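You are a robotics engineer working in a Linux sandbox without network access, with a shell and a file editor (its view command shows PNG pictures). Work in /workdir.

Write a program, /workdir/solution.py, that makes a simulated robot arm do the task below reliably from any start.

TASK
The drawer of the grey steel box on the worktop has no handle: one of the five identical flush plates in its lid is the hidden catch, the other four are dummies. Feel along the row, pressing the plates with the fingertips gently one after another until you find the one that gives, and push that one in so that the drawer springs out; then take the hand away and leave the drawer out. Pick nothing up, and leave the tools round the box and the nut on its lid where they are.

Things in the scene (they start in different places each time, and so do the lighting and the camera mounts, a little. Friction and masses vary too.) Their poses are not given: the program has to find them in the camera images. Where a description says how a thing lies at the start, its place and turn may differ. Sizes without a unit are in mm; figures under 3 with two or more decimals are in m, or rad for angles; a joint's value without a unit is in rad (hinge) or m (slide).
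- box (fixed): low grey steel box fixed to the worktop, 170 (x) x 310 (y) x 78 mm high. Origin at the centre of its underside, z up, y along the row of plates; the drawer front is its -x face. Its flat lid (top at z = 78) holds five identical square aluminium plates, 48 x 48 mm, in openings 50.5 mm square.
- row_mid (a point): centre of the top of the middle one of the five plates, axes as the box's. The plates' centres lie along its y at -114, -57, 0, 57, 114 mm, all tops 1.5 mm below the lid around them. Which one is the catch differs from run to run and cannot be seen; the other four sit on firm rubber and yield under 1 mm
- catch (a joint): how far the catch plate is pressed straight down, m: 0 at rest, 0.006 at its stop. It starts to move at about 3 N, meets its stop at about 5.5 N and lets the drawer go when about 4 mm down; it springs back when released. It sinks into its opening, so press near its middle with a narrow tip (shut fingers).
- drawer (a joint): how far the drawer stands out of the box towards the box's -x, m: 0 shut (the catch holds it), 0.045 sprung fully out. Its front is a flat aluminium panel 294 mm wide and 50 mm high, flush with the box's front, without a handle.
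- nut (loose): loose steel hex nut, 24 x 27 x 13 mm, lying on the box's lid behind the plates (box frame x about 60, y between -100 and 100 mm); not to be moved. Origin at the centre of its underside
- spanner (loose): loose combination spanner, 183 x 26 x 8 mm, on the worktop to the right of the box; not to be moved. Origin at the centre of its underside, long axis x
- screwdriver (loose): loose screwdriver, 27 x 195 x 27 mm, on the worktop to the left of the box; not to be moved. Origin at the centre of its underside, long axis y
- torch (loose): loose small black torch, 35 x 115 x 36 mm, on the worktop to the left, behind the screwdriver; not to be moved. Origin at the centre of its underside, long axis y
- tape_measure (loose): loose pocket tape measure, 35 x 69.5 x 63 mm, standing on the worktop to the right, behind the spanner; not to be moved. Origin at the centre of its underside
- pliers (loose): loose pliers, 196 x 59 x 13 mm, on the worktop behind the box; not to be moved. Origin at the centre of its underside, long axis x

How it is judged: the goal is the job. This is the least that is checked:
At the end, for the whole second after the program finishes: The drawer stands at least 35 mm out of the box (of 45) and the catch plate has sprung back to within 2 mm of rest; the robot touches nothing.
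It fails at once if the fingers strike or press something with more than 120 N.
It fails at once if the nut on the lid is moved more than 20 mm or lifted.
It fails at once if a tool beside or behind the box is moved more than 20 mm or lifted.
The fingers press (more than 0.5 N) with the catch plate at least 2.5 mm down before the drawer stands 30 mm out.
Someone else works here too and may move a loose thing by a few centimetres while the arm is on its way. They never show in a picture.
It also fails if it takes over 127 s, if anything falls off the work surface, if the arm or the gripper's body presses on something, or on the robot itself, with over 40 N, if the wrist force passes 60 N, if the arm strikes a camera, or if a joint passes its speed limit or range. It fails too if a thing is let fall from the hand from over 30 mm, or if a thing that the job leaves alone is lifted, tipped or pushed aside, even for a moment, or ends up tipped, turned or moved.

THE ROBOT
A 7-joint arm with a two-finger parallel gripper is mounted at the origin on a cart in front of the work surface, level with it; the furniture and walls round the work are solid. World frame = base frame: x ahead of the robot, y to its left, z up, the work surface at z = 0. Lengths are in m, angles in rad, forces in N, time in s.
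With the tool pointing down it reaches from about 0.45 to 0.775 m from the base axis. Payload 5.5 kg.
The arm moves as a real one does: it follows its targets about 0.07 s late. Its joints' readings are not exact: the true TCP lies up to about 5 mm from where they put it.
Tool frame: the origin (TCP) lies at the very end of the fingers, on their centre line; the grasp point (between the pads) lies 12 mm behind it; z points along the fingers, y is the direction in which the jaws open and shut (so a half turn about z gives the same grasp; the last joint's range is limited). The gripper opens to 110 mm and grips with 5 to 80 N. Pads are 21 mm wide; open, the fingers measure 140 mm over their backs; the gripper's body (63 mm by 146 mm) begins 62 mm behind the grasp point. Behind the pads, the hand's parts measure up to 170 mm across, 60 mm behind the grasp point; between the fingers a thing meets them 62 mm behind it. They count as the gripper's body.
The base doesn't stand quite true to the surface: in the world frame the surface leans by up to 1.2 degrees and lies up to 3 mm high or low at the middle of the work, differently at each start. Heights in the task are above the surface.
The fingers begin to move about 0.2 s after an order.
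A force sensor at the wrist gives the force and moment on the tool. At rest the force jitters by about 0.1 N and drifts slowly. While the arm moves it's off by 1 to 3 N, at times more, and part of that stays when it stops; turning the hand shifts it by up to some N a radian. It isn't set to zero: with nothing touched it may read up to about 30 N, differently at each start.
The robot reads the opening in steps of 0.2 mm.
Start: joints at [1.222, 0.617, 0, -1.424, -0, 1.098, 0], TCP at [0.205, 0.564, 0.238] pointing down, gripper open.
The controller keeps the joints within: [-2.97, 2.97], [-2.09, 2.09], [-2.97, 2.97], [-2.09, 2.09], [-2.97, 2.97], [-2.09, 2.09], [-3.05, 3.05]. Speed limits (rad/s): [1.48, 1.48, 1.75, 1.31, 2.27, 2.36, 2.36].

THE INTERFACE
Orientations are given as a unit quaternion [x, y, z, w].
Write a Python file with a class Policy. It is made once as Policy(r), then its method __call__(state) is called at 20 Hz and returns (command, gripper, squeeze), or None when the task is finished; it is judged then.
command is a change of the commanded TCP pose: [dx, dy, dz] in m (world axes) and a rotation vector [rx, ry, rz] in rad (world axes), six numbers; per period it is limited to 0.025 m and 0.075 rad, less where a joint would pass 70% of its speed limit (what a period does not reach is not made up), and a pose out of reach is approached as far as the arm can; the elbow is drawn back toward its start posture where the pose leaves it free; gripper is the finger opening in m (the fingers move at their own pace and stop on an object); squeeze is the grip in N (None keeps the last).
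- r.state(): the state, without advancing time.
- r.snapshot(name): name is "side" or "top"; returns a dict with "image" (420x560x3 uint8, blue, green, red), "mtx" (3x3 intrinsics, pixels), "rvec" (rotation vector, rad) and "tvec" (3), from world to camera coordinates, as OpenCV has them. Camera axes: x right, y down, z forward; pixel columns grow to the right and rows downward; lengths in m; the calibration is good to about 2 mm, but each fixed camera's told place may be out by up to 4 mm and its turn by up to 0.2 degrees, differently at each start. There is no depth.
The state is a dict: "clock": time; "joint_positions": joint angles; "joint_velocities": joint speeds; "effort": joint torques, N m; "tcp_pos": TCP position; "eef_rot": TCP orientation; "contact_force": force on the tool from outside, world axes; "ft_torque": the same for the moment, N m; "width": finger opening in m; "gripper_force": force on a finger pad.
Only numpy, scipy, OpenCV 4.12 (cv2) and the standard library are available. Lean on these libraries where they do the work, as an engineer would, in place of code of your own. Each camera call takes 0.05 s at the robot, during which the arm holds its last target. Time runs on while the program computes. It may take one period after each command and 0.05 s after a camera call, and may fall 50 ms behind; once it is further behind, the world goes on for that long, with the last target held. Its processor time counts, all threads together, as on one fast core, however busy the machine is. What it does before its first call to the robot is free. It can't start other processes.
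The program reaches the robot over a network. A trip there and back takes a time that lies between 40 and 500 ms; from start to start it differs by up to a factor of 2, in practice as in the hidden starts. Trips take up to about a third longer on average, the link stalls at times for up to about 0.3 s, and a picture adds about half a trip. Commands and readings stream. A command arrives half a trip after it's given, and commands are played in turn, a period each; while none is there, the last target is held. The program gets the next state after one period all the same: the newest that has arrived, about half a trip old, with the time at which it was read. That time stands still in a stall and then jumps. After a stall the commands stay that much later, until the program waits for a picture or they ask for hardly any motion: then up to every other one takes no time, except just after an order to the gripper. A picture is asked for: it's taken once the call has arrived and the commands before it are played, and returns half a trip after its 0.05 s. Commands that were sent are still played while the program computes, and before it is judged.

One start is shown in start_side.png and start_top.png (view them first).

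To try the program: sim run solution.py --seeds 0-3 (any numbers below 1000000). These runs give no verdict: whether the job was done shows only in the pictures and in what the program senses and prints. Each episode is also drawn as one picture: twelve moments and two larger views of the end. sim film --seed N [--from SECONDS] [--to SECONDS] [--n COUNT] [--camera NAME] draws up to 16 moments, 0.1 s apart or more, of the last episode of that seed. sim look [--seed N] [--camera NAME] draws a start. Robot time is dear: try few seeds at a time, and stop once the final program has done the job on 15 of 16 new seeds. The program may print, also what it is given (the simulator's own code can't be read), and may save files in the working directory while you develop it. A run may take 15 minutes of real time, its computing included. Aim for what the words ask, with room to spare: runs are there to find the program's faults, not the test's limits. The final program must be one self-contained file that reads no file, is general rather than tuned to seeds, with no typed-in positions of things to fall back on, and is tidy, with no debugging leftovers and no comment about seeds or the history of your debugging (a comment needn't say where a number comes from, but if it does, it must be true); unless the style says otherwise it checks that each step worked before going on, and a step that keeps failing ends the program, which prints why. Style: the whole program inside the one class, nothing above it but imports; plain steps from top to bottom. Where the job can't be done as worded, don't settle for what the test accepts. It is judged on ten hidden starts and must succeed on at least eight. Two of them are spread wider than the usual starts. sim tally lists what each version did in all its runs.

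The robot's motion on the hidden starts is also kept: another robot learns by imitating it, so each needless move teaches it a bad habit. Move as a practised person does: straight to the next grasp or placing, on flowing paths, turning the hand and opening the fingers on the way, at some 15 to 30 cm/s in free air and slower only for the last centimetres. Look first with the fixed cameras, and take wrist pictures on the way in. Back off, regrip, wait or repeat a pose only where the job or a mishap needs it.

View /workdir/start_side.png

View /workdir/start_top.png

```bash
cd /workdir; ls -la; sim --help; sim run --help; sim look --help; sim film --help; python3 -c "import cv2,scipy,numpy;print(cv2.__version__,scipy.__version__,numpy.__version__)"; nproc
```

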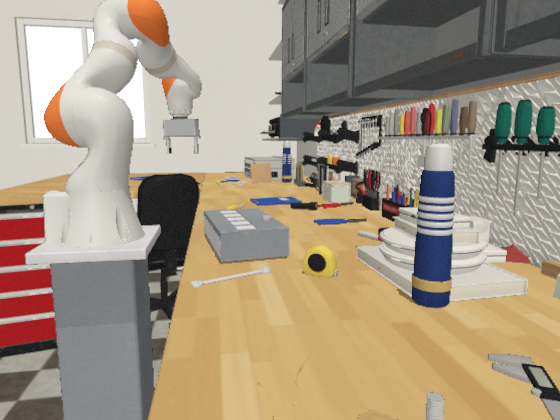

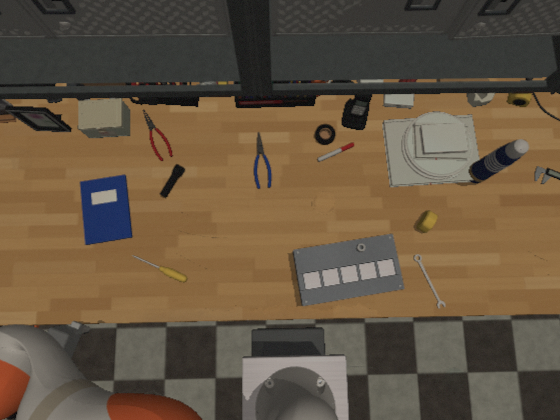

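```text
total 672
drwxr-xr-x  3 agent agent   4096 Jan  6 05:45 .
drwxr-xr-x 23 root  root    4096 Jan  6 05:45 ..
drwxr-xr-x  2 agent agent   4096 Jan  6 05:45 pics
-rw-r--r--  1 agent agent 354352 Jan  1  1970 start_side.png
-rw-r--r--  1 agent agent 318023 Jan  1  1970 start_top.png
usage: sim [-h] {run,look,film,tally} ...

positional arguments:
  {run,look,film,tally}

options:
  -h, --help            show this help message and exit
usage: sim run [-h] [--seeds SEEDS] [--film] program

positional arguments:
  program

options:
  -h, --help     show this help message and exit
  --seeds SEEDS
  --film
usage: sim look [-h] [--seed SEED] [--camera CAMERA]

options:
  -h, --help       show this help message and exit
  --seed SEED
  --camera CAMERA
usage: sim film [-h] [--seed SEED] [--from START] [--to STOP] [--n N]
                [--camera CAMERA]

options:
  -h, --help       show this help message and exit
  --seed SEED
  --from START
  --to STOP
  --n N
  --camera CAMERA
4.12.0 1.16.1 2.3.5
4
```

```bash
cd /workdir; mkdir -p dev; cat > dev/probe.py <<'E'
import numpy as np, cv2, pickle, time, os
class Policy:
    def __init__(s,r):
        s.r=r
        st=r.state(); print(st)
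        d={n:r.snapshot(n) for n in ("top","side")}
        print(r.state()["clock"])
        for n in d: print(n,{k:v for k,v in d[n].items() if k!="image"})
        k=len([f for f in os.listdir("/workdir/dev") if f.endswith(".pkl")])
        pickle.dump(d,open(f"/workdir/dev/s{k:02d}.pkl","wb"))
    def __call__(s,st):
        return None
E
sim run dev/probe.py --seeds 0-1; ls dev pics
```

```text
seed 0: ran (2.49 s)
  peaks (forces smoothed over 0.04 s; joint_speed as a share of its limit): {'wrist_N': 0.03, 'joint_speed': 0.0}
  printed:
    {'clock': 0.0, 'joint_positions': array([ 1.22199878e+00,  6.17299565e-01,  2.25729081e-06, -1.42439918e+00,
            4.93210076e-09,  1.09829642e+00,  2.11827547e-06]), 'joint_velocities': array([-1.20258694e-03, -4.74835686e-04, -1.07216205e-03, -8.09546710e-05,
            7.22922937e-04,  1.47764850e-03,  2.83597316e-04]), 'effort': array([-3.02378987e-01, -6.07197920e+01, -6.38365186e-01,  2.44984356e+01,
           -6.58417521e-01,  3.42095277e-02,  2.88132886e-02]), 'tcp_pos': array([0.20506897, 0.56389677, 0.2375108 ]), 'eef_rot': array([-5.73686023e-01,  8.19074910e-01,  4.58766154e-04,  6.53853575e-04]), 'contact_force': array([  8.7945569 ,  16.97786269, -28.44268579]), 'ft_torque': array([ 0.74051559, -0.07649428,  0.18196042]), 'gripper_force': 0.0, 'width': 0.110484}
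    1.0
    top {'mtx': array([[428.13646601,   0.        , 281.90800234],
           [  0.        , 428.13646601, 207.73484505],
           [  0.        ,   0.        ,   1.        ]]), 'rvec': array([ 2.12568409, -2.11883377,  0.1837398 ]), 'tvec': array([0.05123935, 0.59506879, 1.28388757])}
    side {'mtx': array([[406.23346876,   0.        , 283.24993325],
           [  0.        , 406.23346876, 201.21363862],
           [  0.        ,   0.        ,   1.        ]]), 'rvec': array([ 1.70395138, -0.19826763,  0.13555411]), 'tvec': array([-0.55465361,  0.11562967,  1.20884575])}
seed 1: ran (2.18 s)
  peaks (forces smoothed over 0.04 s; joint_speed as a share of its limit): {'wrist_N': 0.03, 'joint_speed': 0.0}
  printed:
    {'clock': 0.0, 'joint_positions': array([ 1.22200028e+00,  6.17300850e-01,  3.43275878e-07, -1.42440057e+00,
            4.31043741e-07,  1.09830013e+00, -7.55453468e-07]), 'joint_velocities': array([-1.05424766e-03, -1.36518176e-05,  1.39447188e-03,  1.18585670e-03,
            8.40301965e-04,  1.25225082e-03,  6.33915793e-04]), 'effort': array([-9.64110933e-01, -6.01089380e+01, -9.35538513e-01,  2.48083899e+01,
           -6.69586776e-01, -1.14880187e-02,  2.82754684e-02]), 'tcp_pos': array([0.2050684 , 0.563895  , 0.23750953]), 'eef_rot': array([-5.73687099e-01,  8.19074160e-01,  4.56636480e-04,  6.51449769e-04]), 'contact_force': array([  2.54892935, -16.13221451,  -7.3328937 ]), 'ft_torque': array([ 0.017057  , -0.09230657,  0.19736085]), 'gripper_force': 0.0, 'width': 0.110484}
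    0.7583
    top {'mtx': array([[428.13646601,   0.        , 281.90800234],
           [  0.        , 428.13646601, 207.73484505],
           [  0.        ,   0.        ,   1.        ]]), 'rvec': array([ 2.13192792, -2.17196951,  0.16009712]), 'tvec': array([0.04451311, 0.56500144, 1.30220841])}
    side {'mtx': array([[406.23346876,   0.        , 283.24993325],
           [  0.        , 406.23346876, 201.21363862],
           [  0.        ,   0.        ,   1.        ]]), 'rvec': array([ 1.75168626, -0.19348236,  0.12054579]), 'tvec': array([-0.55841285,  0.10055217,  1.21500604])}
2 run
dev:
probe.py
s00.pkl
s01.pkl

pics:
```

```bash
cd /workdir; sim run dev/probe.py --seeds 2-11 | grep -E "^seed|^    [0-9]"; cat > dev/view.py <<'E'
import pickle,cv2,numpy as np,glob
fs=sorted(glob.glob('/workdir/dev/s*.pkl'))
T=[];S=[]
for f in fs:
    d=pickle.load(open(f,'rb'));T.append(d['top']['image']);S.append(d['side']['image'])
    for n in d:
        R=cv2.Rodrigues(d[n]['rvec'])[0];print(n,(-R.T@d[n]['tvec']).round(3),end=' ')
    print()
for n,A in(('top',T),('side',S)):
    cv2.imwrite(f'/workdir/dev/{n}.png',np.vstack([np.hstack(A[i:i+3]) for i in range(0,12,3)]))
E
python3 dev/view.py; ls pics
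```

View /workdir/dev/top.png

View /workdir/dev/side.png

```text
seed 2: ran (2.43 s)
    0.9583
seed 3: ran (2.4 s)
    0.9333
seed 4: ran (2.74 s)
    1.2167
seed 5: ran (2.43 s)
    0.9583
seed 6: ran (2.66 s)
    0.95
seed 7: ran (2.5 s)
    1.0167
seed 8: ran (2.29 s)
    0.8417
seed 9: ran (2.33 s)
    0.875
seed 10: ran (2.77 s)
    1.2583
seed 11: ran (2.47 s)
    0.9667
top [0.378 0.046 1.368] side [ 0.325 -1.263  0.313] 
top [0.353 0.041 1.371] side [ 0.302 -1.271  0.273] 
top [0.328 0.03  1.38 ] side [ 0.296 -1.274  0.283] 
top [0.335 0.019 1.39 ] side [ 0.323 -1.273  0.283] 
top [0.331 0.02  1.391] side [ 0.332 -1.278  0.269] 
top [0.373 0.048 1.368] side [ 0.313 -1.26   0.319] 
top [0.344 0.033 1.36 ] side [ 0.302 -1.293  0.255] 
top [0.359 0.02  1.397] side [ 0.31  -1.276  0.309] 
top [0.339 0.053 1.383] side [ 0.333 -1.259  0.304] 
top [0.346 0.048 1.39 ] side [ 0.325 -1.287  0.305] 
top [0.322 0.051 1.357] side [ 0.305 -1.269  0.291] 
top [0.362 0.031 1.399] side [ 0.321 -1.252  0.279]
```

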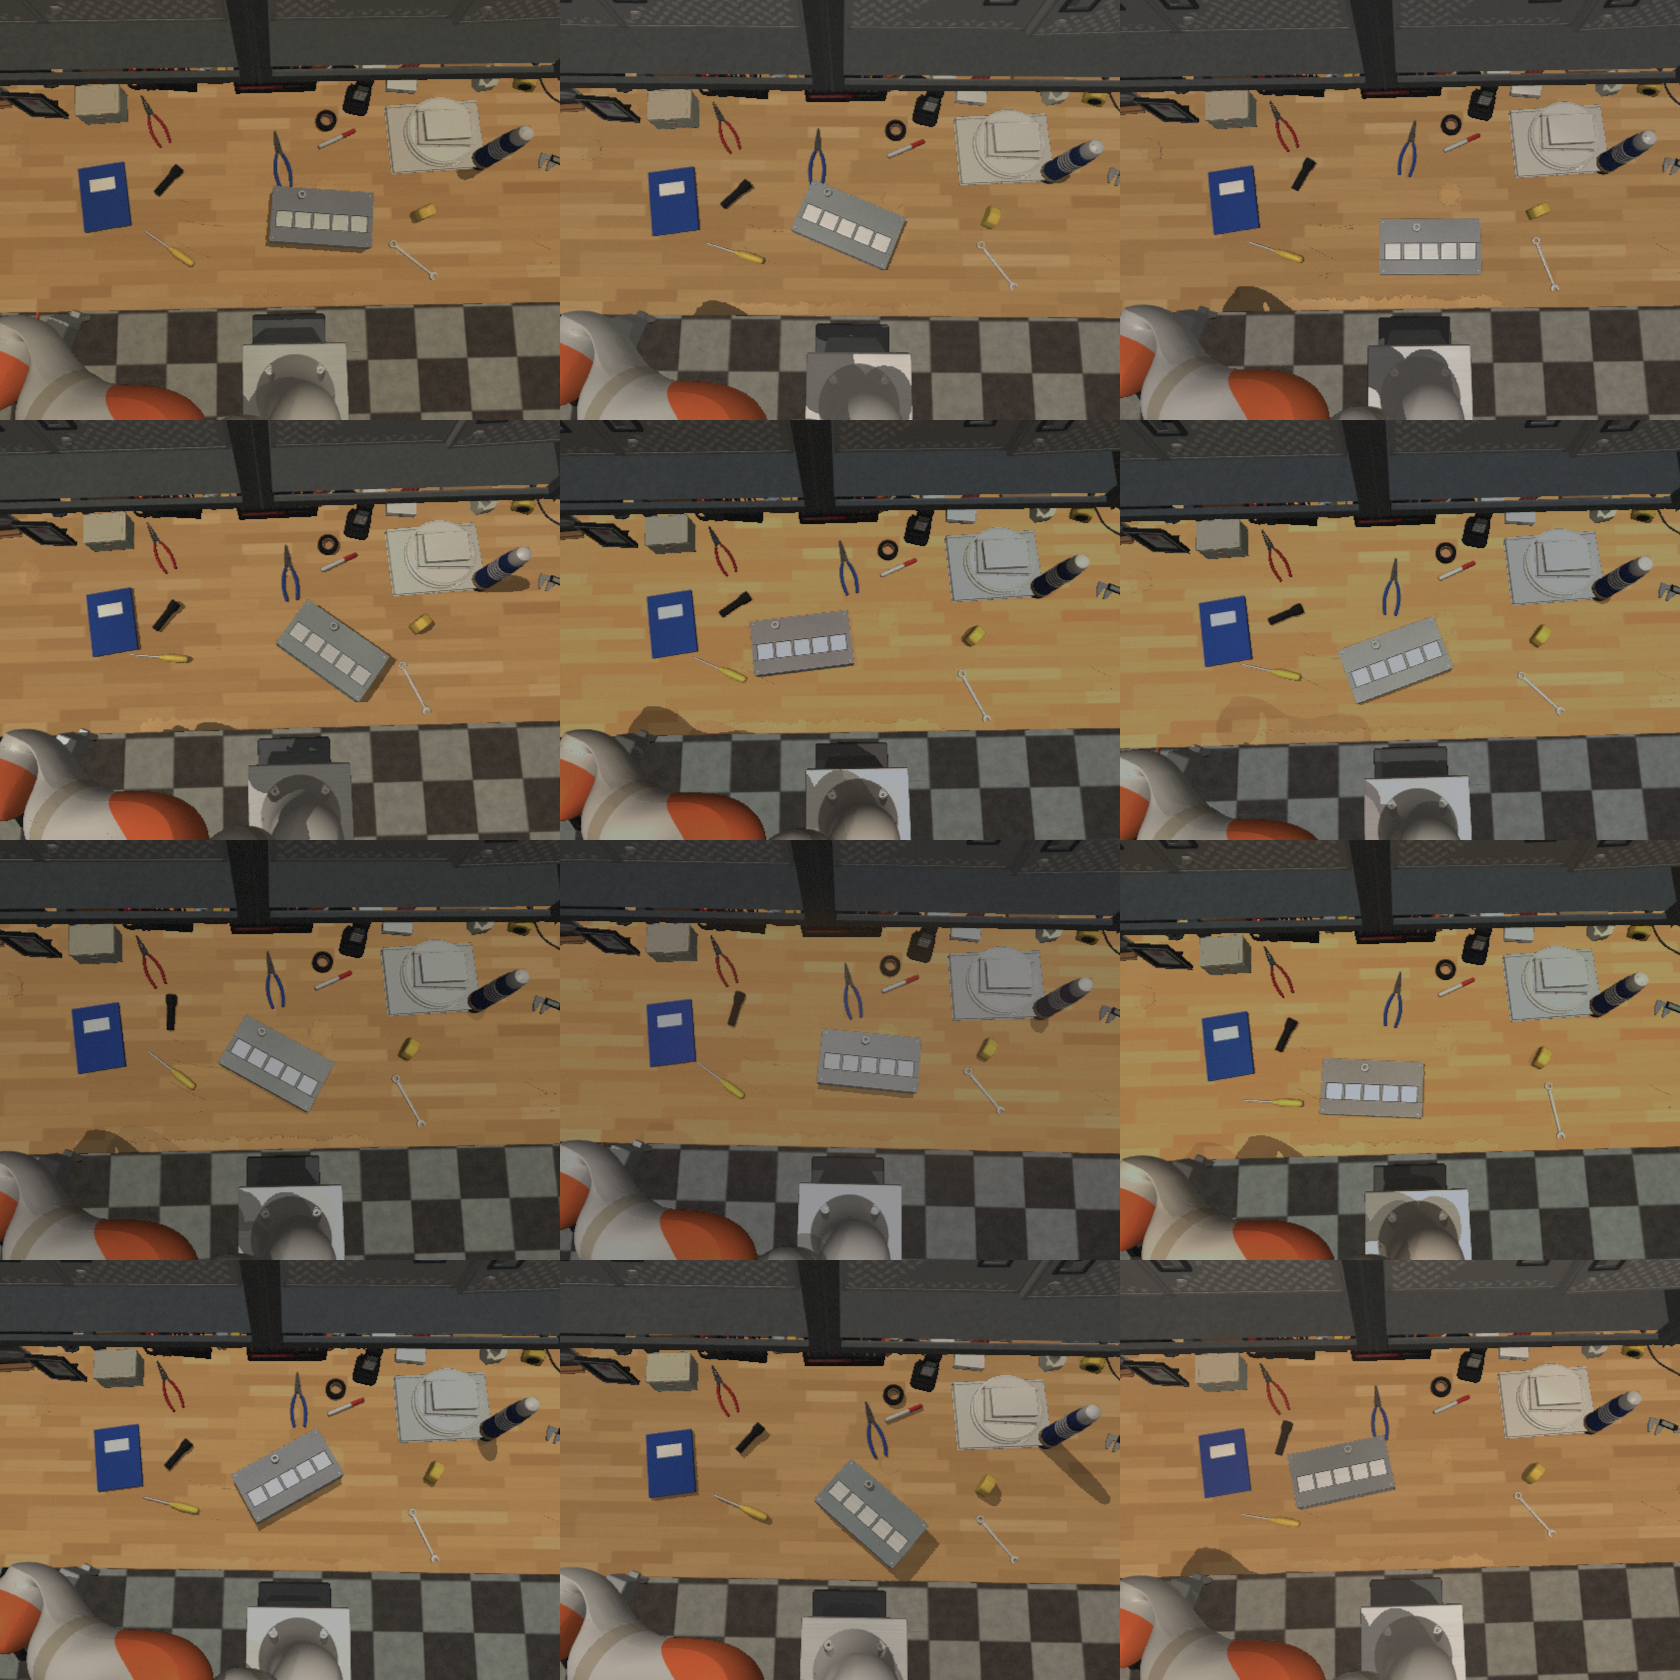

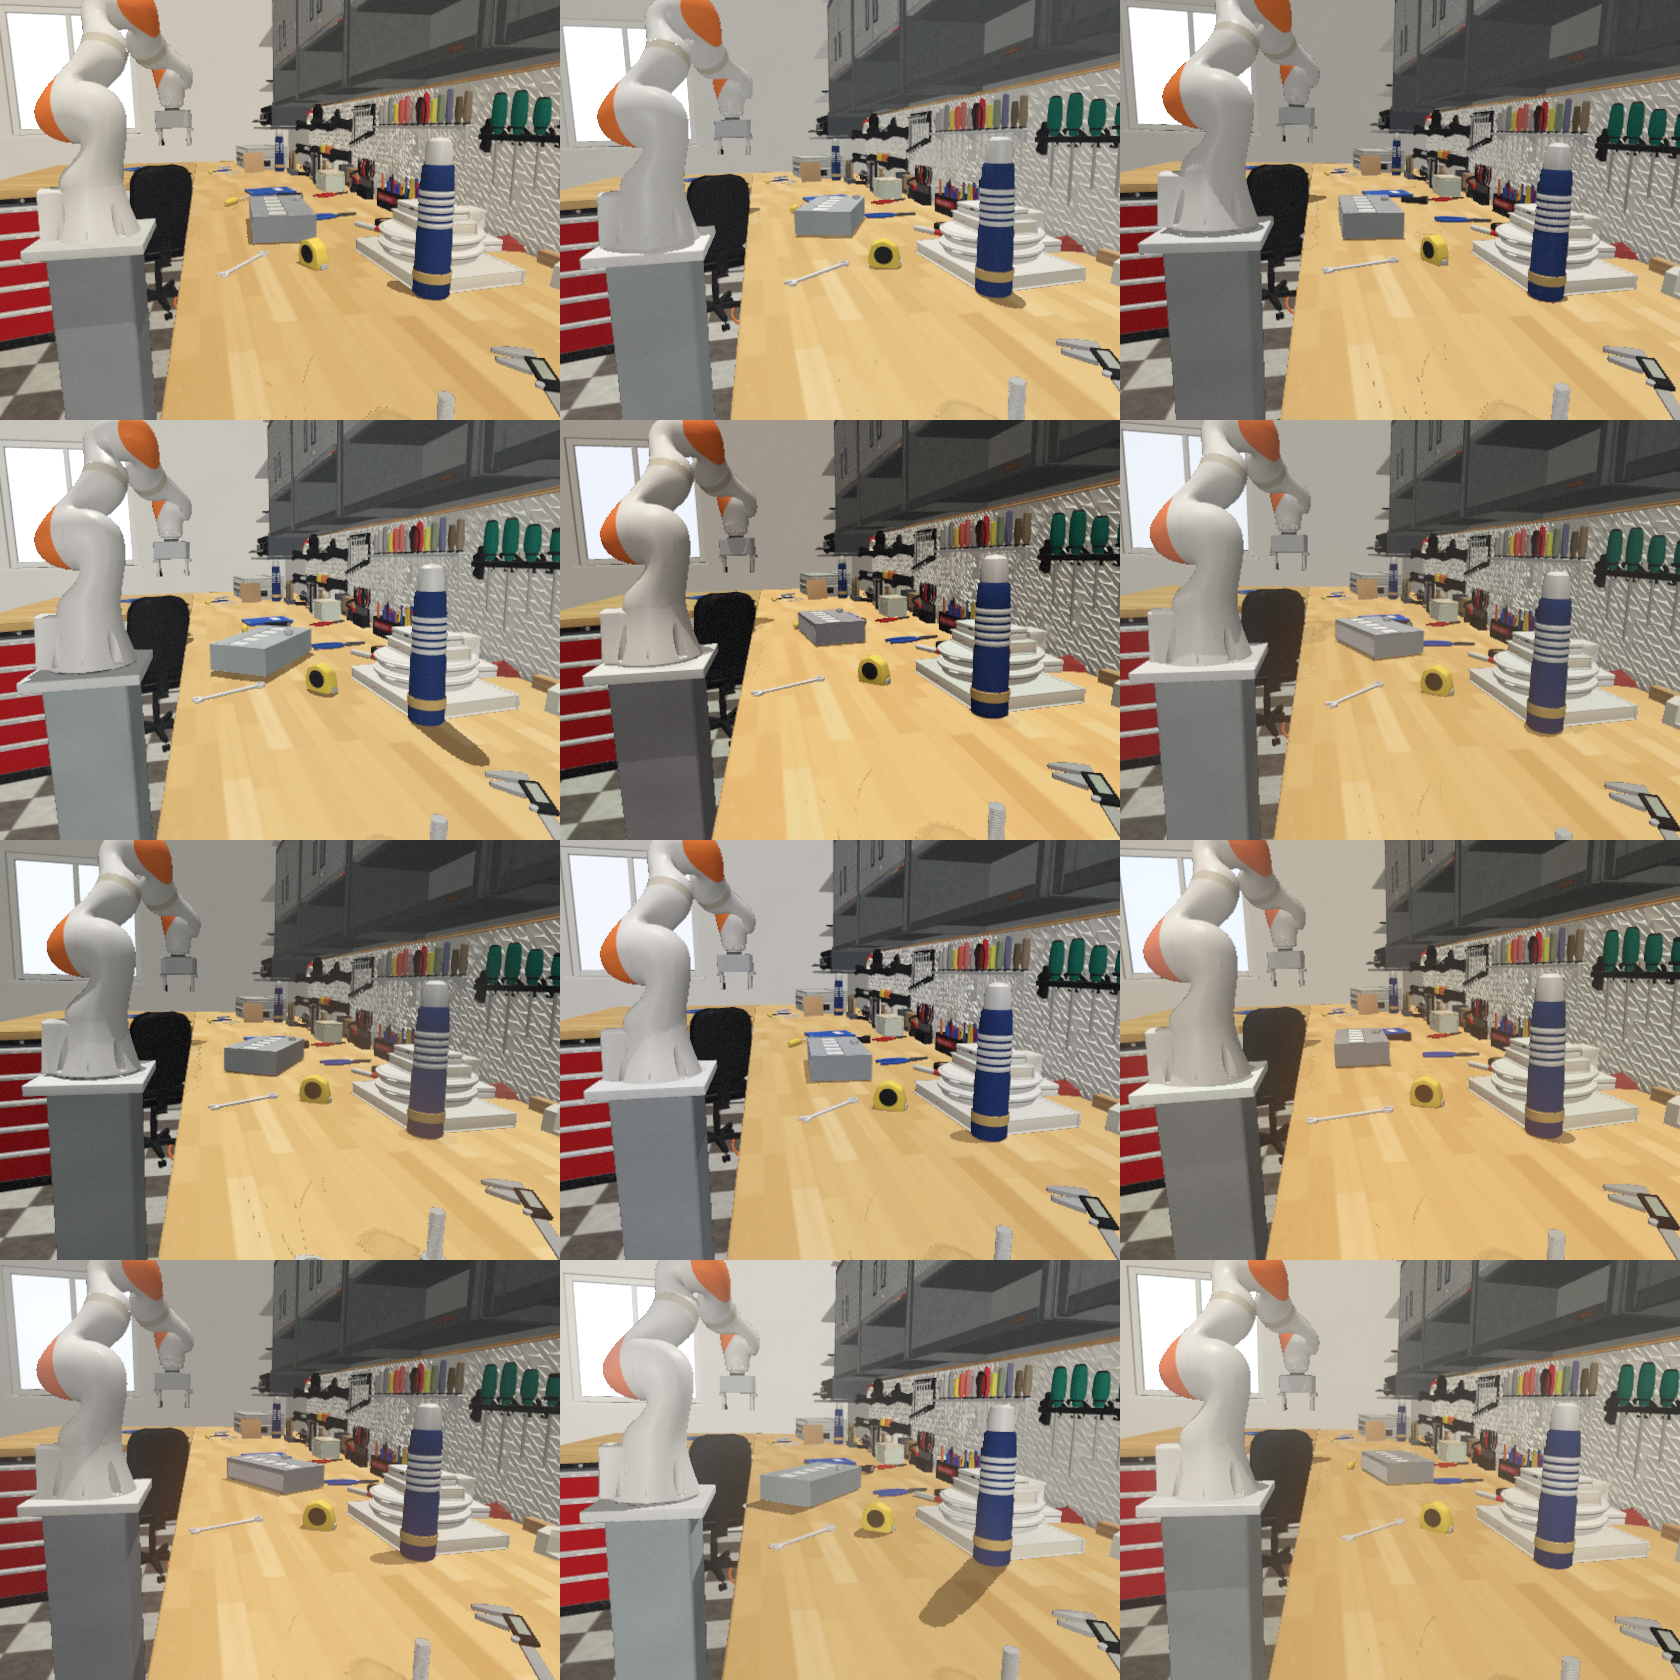

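```bash
cd /workdir; cat > dev/vis.py <<'E'
import pickle,cv2,numpy as np,glob,time
from scipy.optimize import minimize
def proj(c,P):
    R=cv2.Rodrigues(np.asarray(c['rvec'],float))[0]
    q=(P@R.T+c['tvec'])@c['mtx'].T
    return q[...,:2]/q[...,2:]
def patch(c,img,x,y,yaw,xs,ys,z=0.078):
    X,Y=np.meshgrid(xs,ys,indexing='ij')
    P=np.stack([x+X*np.cos(yaw)-Y*np.sin(yaw),y+X*np.sin(yaw)+Y*np.cos(yaw),0*X+z],-1)
    return cv2.remap(img,proj(c,P).astype(np.float32),None,cv2.INTER_LINEAR)
if __name__=="__main__":
  out=[]
  for f in sorted(glob.glob('/workdir/dev/s*.pkl')):
    c=pickle.load(open(f,'rb'))['top']
    g=cv2.cvtColor(c['image'],cv2.COLOR_BGR2GRAY).astype(np.float32)
    t=time.time()
    res=.003
    xs=np.arange(.2,.95,res);ys=np.arange(-.55,.55,res)
    m=patch(c,g,0,0,0,xs,ys)
    best=[]
    u=np.arange(-55,56)*res
    for yaw in np.radians(np.arange(-90,90,3)):
        X,Y=np.meshgrid(u,u,indexing='ij')
        a=X*np.cos(yaw)+Y*np.sin(yaw);b=-X*np.sin(yaw)+Y*np.cos(yaw)
        k=np.clip(np.round(b/.057),-2,2);d=np.maximum(abs(a),abs(b-k*.057))
        pos=(d<.022);neg=(d>.025)&(d<.032)
        T=(pos/pos.sum()-neg/neg.sum()).astype(np.float32)
        s=cv2.matchTemplate(m,T,cv2.TM_CCORR)
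        _,v,_,l=cv2.minMaxLoc(s);best.append((v,xs[l[1]+55],ys[l[0]+55],yaw))
    v,x,y,yaw=max(best);print(f,v,x,y,np.degrees(yaw),time.time()-t)
    out.append(patch(c,c['image'],x,y,yaw,np.arange(.14,-.14,-.0007),np.arange(.19,-.19,-.0007)))
  cv2.imwrite('/workdir/dev/rect.png',np.vstack([np.hstack(out[i:i+3]) for i in range(0,12,3)]))
E
python3 dev/vis.py
```

View /workdir/dev/rect.png

```text
/workdir/dev/s00.pkl 54.786521911621094 0.5180000000000002 -0.08499999999999963 -6.000000000000001 0.07036709785461426
/workdir/dev/s01.pkl 63.38771438598633 0.5300000000000002 0.04100000000000048 -24.000000000000004 0.06259322166442871
/workdir/dev/s02.pkl 65.59419250488281 0.4370000000000002 -0.03999999999999959 0.0 0.06456184387207031
/workdir/dev/s03.pkl 44.85786056518555 0.48800000000000027 -0.10299999999999965 -39.0 0.06560611724853516
/workdir/dev/s04.pkl 56.04933166503906 0.5240000000000002 0.1640000000000006 6.000000000000001 0.06575131416320801
/workdir/dev/s05.pkl 39.81393051147461 0.48800000000000027 0.05000000000000049 18.0 0.06466269493103027
/workdir/dev/s06.pkl 48.18354034423828 0.5090000000000003 0.04400000000000048 -29.999999999999996 0.06442022323608398
/workdir/dev/s07.pkl 33.79603576660156 0.5180000000000002 -0.0519999999999996 -6.000000000000001 0.06454825401306152
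/workdir/dev/s08.pkl 52.92216873168945 0.44900000000000023 0.12800000000000056 -3.0000000000000004 0.059866905212402344
/workdir/dev/s09.pkl 55.19322204589844 0.5480000000000003 0.03200000000000047 29.999999999999996 0.056746482849121094
/workdir/dev/s10.pkl 52.197723388671875 0.44600000000000023 -0.033999999999999586 -39.0 0.05975031852722168
/workdir/dev/s11.pkl 65.52999877929688 0.5600000000000003 0.20900000000000063 12.000000000000002 0.06022071838378906
```

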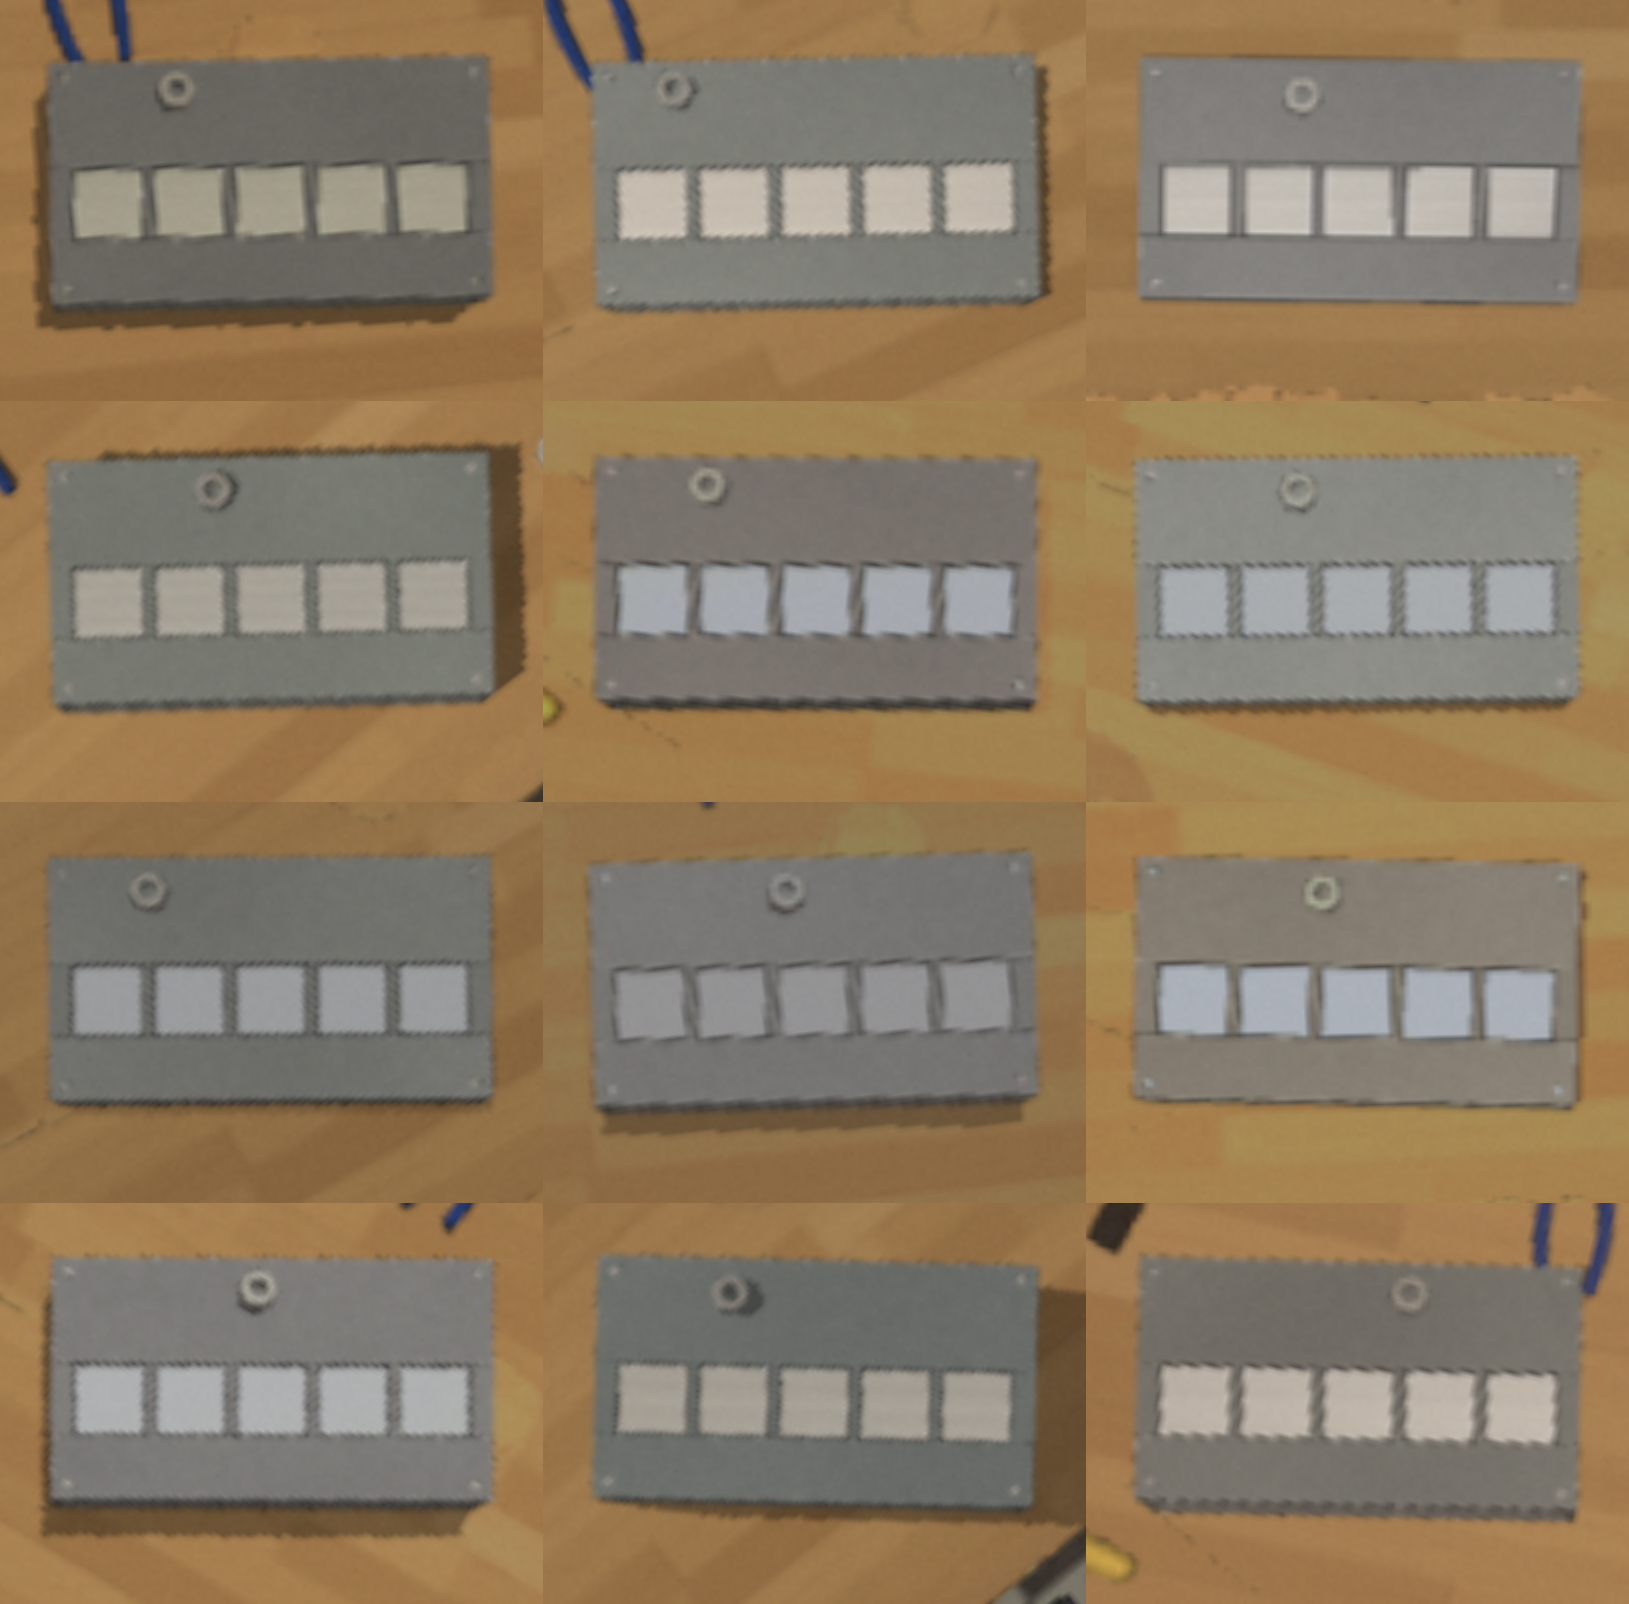

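```bash
cd /workdir; cat > dev/exp1.py <<'E'
import numpy as np, cv2, pickle
from scipy.spatial.transform import Rotation as Rot
class Policy:
    def __init__(s,r):
        s.r=r; s.st=r.state(); s.p=s.st['tcp_pos'].copy(); s.R=Rot.from_quat(s.st['eef_rot']); s.g=s.run(); s.log=[]; s.tag=0
    def __call__(s,st):
        s.st=st
        c=next(s.g,None)
        s.log.append((s.tag,s.p.copy(),st))
        if c is None: pickle.dump(s.log,open('/workdir/dev/log1.pk','wb'))
        return c
    def cmd(s,p,R=None):
        R=s.R if R is None else R
        c=np.r_[p-s.p,(R*s.R.inv()).as_rotvec()]; s.p=np.array(p); s.R=R
        return c,0.0,20
    def move(s,p,T,R=None):
        p0=s.p.copy();R0=s.R;w=((s.R if R is None else R)*R0.inv()).as_rotvec()
        n=int(T*20)
        for i in range(1,n+1):
            u=i/n;u=u**3*(10-15*u+6*u*u)
            yield s.cmd(p0+u*(p-p0),Rot.from_rotvec(w*u)*R0)
    def run(s):
        x,y,yaw=.518,-.085,np.radians(-4.7)
        R=Rot.from_euler('z',yaw)*Rot.from_euler('y',np.pi)
        for k in (2,1,0,-1,-2):
            p=np.array([x-np.sin(yaw)*k*.057,y+np.cos(yaw)*k*.057,.09])
            s.tag=0
            yield from s.move(p,3.5 if k==2 else .8,R)
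            for i in range(15): yield s.cmd(s.p)
            if k==2: pickle.dump({n:s.r.snapshot(n) for n in('top','side')},open('/workdir/dev/hover.pk','wb'))
            s.tag=1
            f0=s.st['contact_force'][2]
            while s.st['contact_force'][2]-f0<9 and s.p[2]>.05: yield s.cmd(s.p-[0,0,.0002])
            s.tag=2
            for i in range(15): yield s.cmd(s.p)
            s.tag=3
            yield from s.move(p,.5)
        yield from s.move(p+[0,0,.12],1)
        for i in range(10): yield s.cmd(s.p)
        pickle.dump({n:s.r.snapshot(n) for n in('top','side')},open('/workdir/dev/end.pk','wb'))
E
sim run dev/exp1.py --seeds 0; python3 -c "import matplotlib; print(matplotlib.__version__)"; ls pics
```

```text
seed 0: stopped at 13.12 s: the force at the wrist passed 60 N (13.12 s)
  peaks (forces smoothed over 0.04 s; joint_speed as a share of its limit): {'wrist_N': 61.3, 'joint_speed': 0.4}
seed 0 drawn, picture: /workdir/pics/film_13_0.png
1 run
film_13_0.png
Traceback (most recent call last):
  File "<string>", line 1, in <module>
    import matplotlib; print(matplotlib.__version__)
    ^^^^^^^^^^^^^^^^^
ModuleNotFoundError: No module named 'matplotlib'
```

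View /workdir/pics/film_13_0.png

```bash
cd /workdir; python3 -c "
import pickle,cv2,numpy as np
d=pickle.load(open('dev/hover.pk','rb'))
a=cv2.resize(d['side']['image'][120:260,190:376],None,fx=5,fy=5,interpolation=cv2.INTER_CUBIC)
b=cv2.resize(d['top']['image'],(930,700))
cv2.imwrite('dev/h.png',np.hstack([a,b]))"
```

View /workdir/dev/h.png

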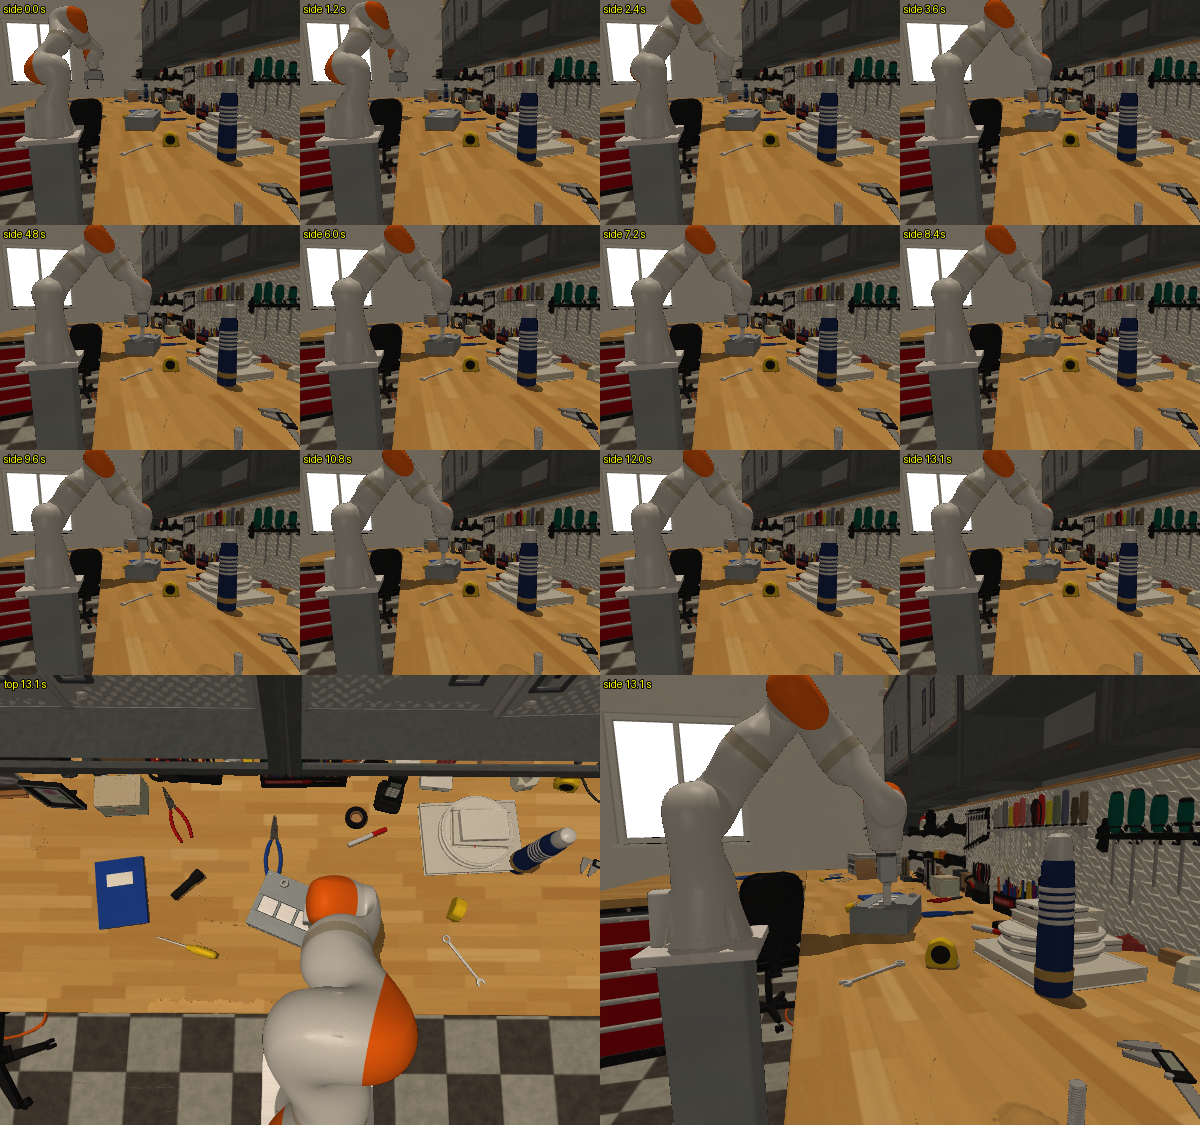

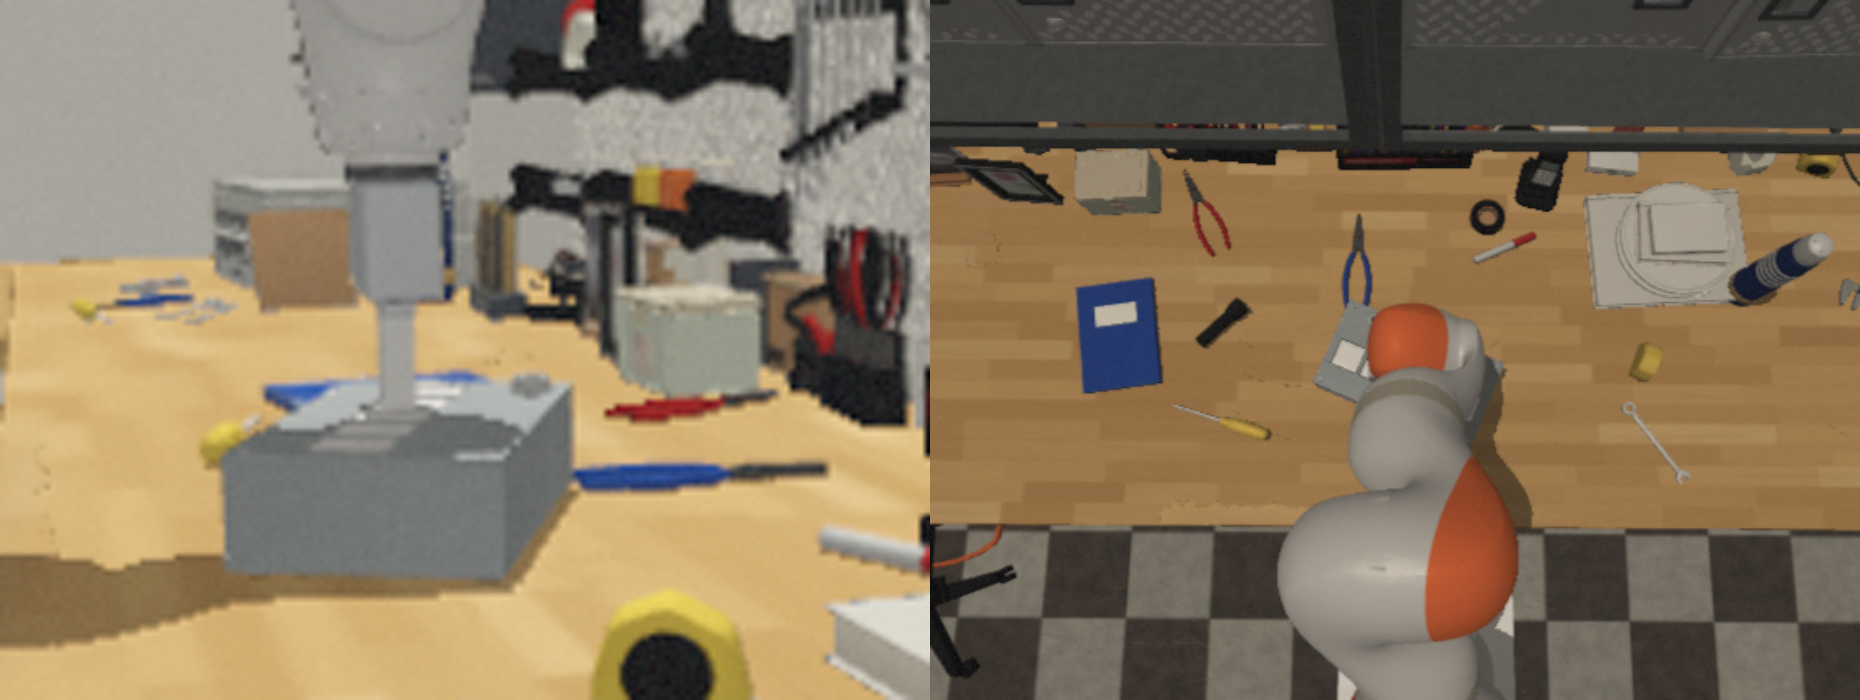

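```bash
cd /workdir; python3 - <<'E'
s=open('dev/exp1.py').read()
s=s.replace("x,y,yaw=.518,-.085,np.radians(-4.7)","x,y,yaw=s.find()")
s=s.replace("if c is None: pickle.dump(s.log,open('/workdir/dev/log1.pk','wb'))","pickle.dump(s.log[-1],s.f); s.f.flush()")
s=s.replace("s.tag=0\n    def __call__","s.tag=0; s.f=open('/workdir/dev/log1.pk','wb')\n    def __call__")
s=s.replace(".0002])",".0001])").replace("f0<9","f0<7")
s+='''
    def find(s):
        c=s.r.snapshot('top'); g=cv2.cvtColor(c['image'],cv2.COLOR_BGR2GRAY).astype(np.float32)
        res=.003
        xs=np.arange(.2,.95,res);ys=np.arange(-.55,.55,res)
        X,Y=np.meshgrid(xs,ys,indexing='ij');P=np.stack([X,Y,0*X+.078],-1)
        q=(P@cv2.Rodrigues(c['rvec'])[0].T+c['tvec'])@c['mtx'].T
        m=cv2.remap(g,(q[...,:2]/q[...,2:]).astype(np.float32),None,cv2.INTER_LINEAR)
        best=[];u=np.arange(-55,56)*res
        for yaw in np.radians(np.arange(-90,90,3)):
            X,Y=np.meshgrid(u,u,indexing='ij')
            a=X*np.cos(yaw)+Y*np.sin(yaw);b=-X*np.sin(yaw)+Y*np.cos(yaw)
            k=np.clip(np.round(b/.057),-2,2);d=np.maximum(abs(a),abs(b-k*.057))
            pos=(d<.022);neg=(d>.025)&(d<.032)
            _,v,_,l=cv2.minMaxLoc(cv2.matchTemplate(m,(pos/pos.sum()-neg/neg.sum()).astype(np.float32),cv2.TM_CCORR));best.append((v,xs[l[1]+55],ys[l[0]+55],yaw))
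        print(max(best));return max(best)[1:]
'''
open('dev/exp1.py','w').write(s)
E
sim run dev/exp1.py --seeds 0
cat > dev/plot.py <<'E'
import pickle,numpy as np,cv2
def load(f):
    L=[];h=open(f,'rb')
    while True:
        try:L.append(pickle.load(h))
        except Exception:return L
def plot(rows,fn,W=1700,H=260):
    ims=[]
    for name,t,ys in rows:
        im=np.full((H,W,3),255,np.uint8);lo=min(np.min(y) for y in ys);hi=max(np.max(y) for y in ys)+1e-9
        for v in np.linspace(lo,hi,6):
            yy=int(H-15-(v-lo)/(hi-lo)*(H-30));cv2.line(im,(0,yy),(W,yy),(225,)*3);cv2.putText(im,f'{v:.2f}',(0,yy),0,.4,(0,0,0))
        for v in range(int(t[0]),int(t[-1])+1):
            xx=int(50+(v-t[0])/(t[-1]-t[0])*(W-60));cv2.line(im,(xx,0),(xx,H),(235,)*3);cv2.putText(im,str(v),(xx,H-2),0,.35,(0,0,0))
        for y,c in zip(ys,[(0,0,220),(0,150,0),(220,0,0),(0,0,0)]):
            cv2.polylines(im,[np.c_[50+(t-t[0])/(t[-1]-t[0])*(W-60),H-15-(y-lo)/(hi-lo)*(H-30)].astype(np.int32)],False,c,1,cv2.LINE_AA)
        cv2.putText(im,name,(70,14),0,.5,(0,0,0));ims.append(im)
    cv2.imwrite(fn,np.vstack(ims))
E
cd dev; python3 - <<'E'
from plot import *
L=load('log1.pk');t=np.arange(len(L))/20
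c=np.array([l[1] for l in L])*1e3;p=np.array([l[2]['tcp_pos'] for l in L])*1e3;F=np.array([l[2]['contact_force'] for l in L]);M=np.array([l[2]['ft_torque'] for l in L])
plot([('z',t,[np.minimum(c[:,2],95),np.minimum(p[:,2],95)]),('F',t,list((F-F[0]).T)),('M',t,list((M-M[0]).T)),('xy err',t,list(np.clip(p-c,-1,1).T))],'p.png')
print(L[-1][2])
E
```

View /workdir/dev/p.png

```text
seed 0: ran (49.5 s)
  peaks (forces smoothed over 0.04 s; joint_speed as a share of its limit): {'wrist_N': 34.02, 'joint_speed': 0.31}
  printed:
    (63.38771438598633, np.float64(0.5300000000000002), np.float64(0.04100000000000048), np.float64(-0.4188790204786391))
seed 0 drawn, picture: /workdir/pics/film_14_0.png
1 run
{'clock': 46.8333, 'joint_positions': array([-1.29997302e-01,  4.28027281e-01,  2.04579753e-04, -1.81330939e+00,
       -1.10181923e-04,  9.00072999e-01,  2.89129830e-01]), 'joint_velocities': array([ 8.82838068e-05,  9.73983007e-05, -5.38789672e-04,  6.55800640e-04,
       -1.93896955e-05,  1.62588091e-03, -1.08560158e-03]), 'effort': array([-4.78625762e-01, -4.70014529e+01, -6.68024769e-01,  2.16736952e+01,
       -5.80762992e-01, -4.12485572e-02,  1.93727948e-02]), 'tcp_pos': array([ 0.48367305, -0.06315307,  0.2100465 ]), 'eef_rot': array([2.07908520e-01, 9.78148270e-01, 6.58147999e-06, 9.12636494e-05]), 'contact_force': array([  9.21133401,  16.34301974, -28.52782381]), 'ft_torque': array([ 0.77122   , -0.49693195, -0.02581193]), 'gripper_force': 0.0, 'width': 0.000372}
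```

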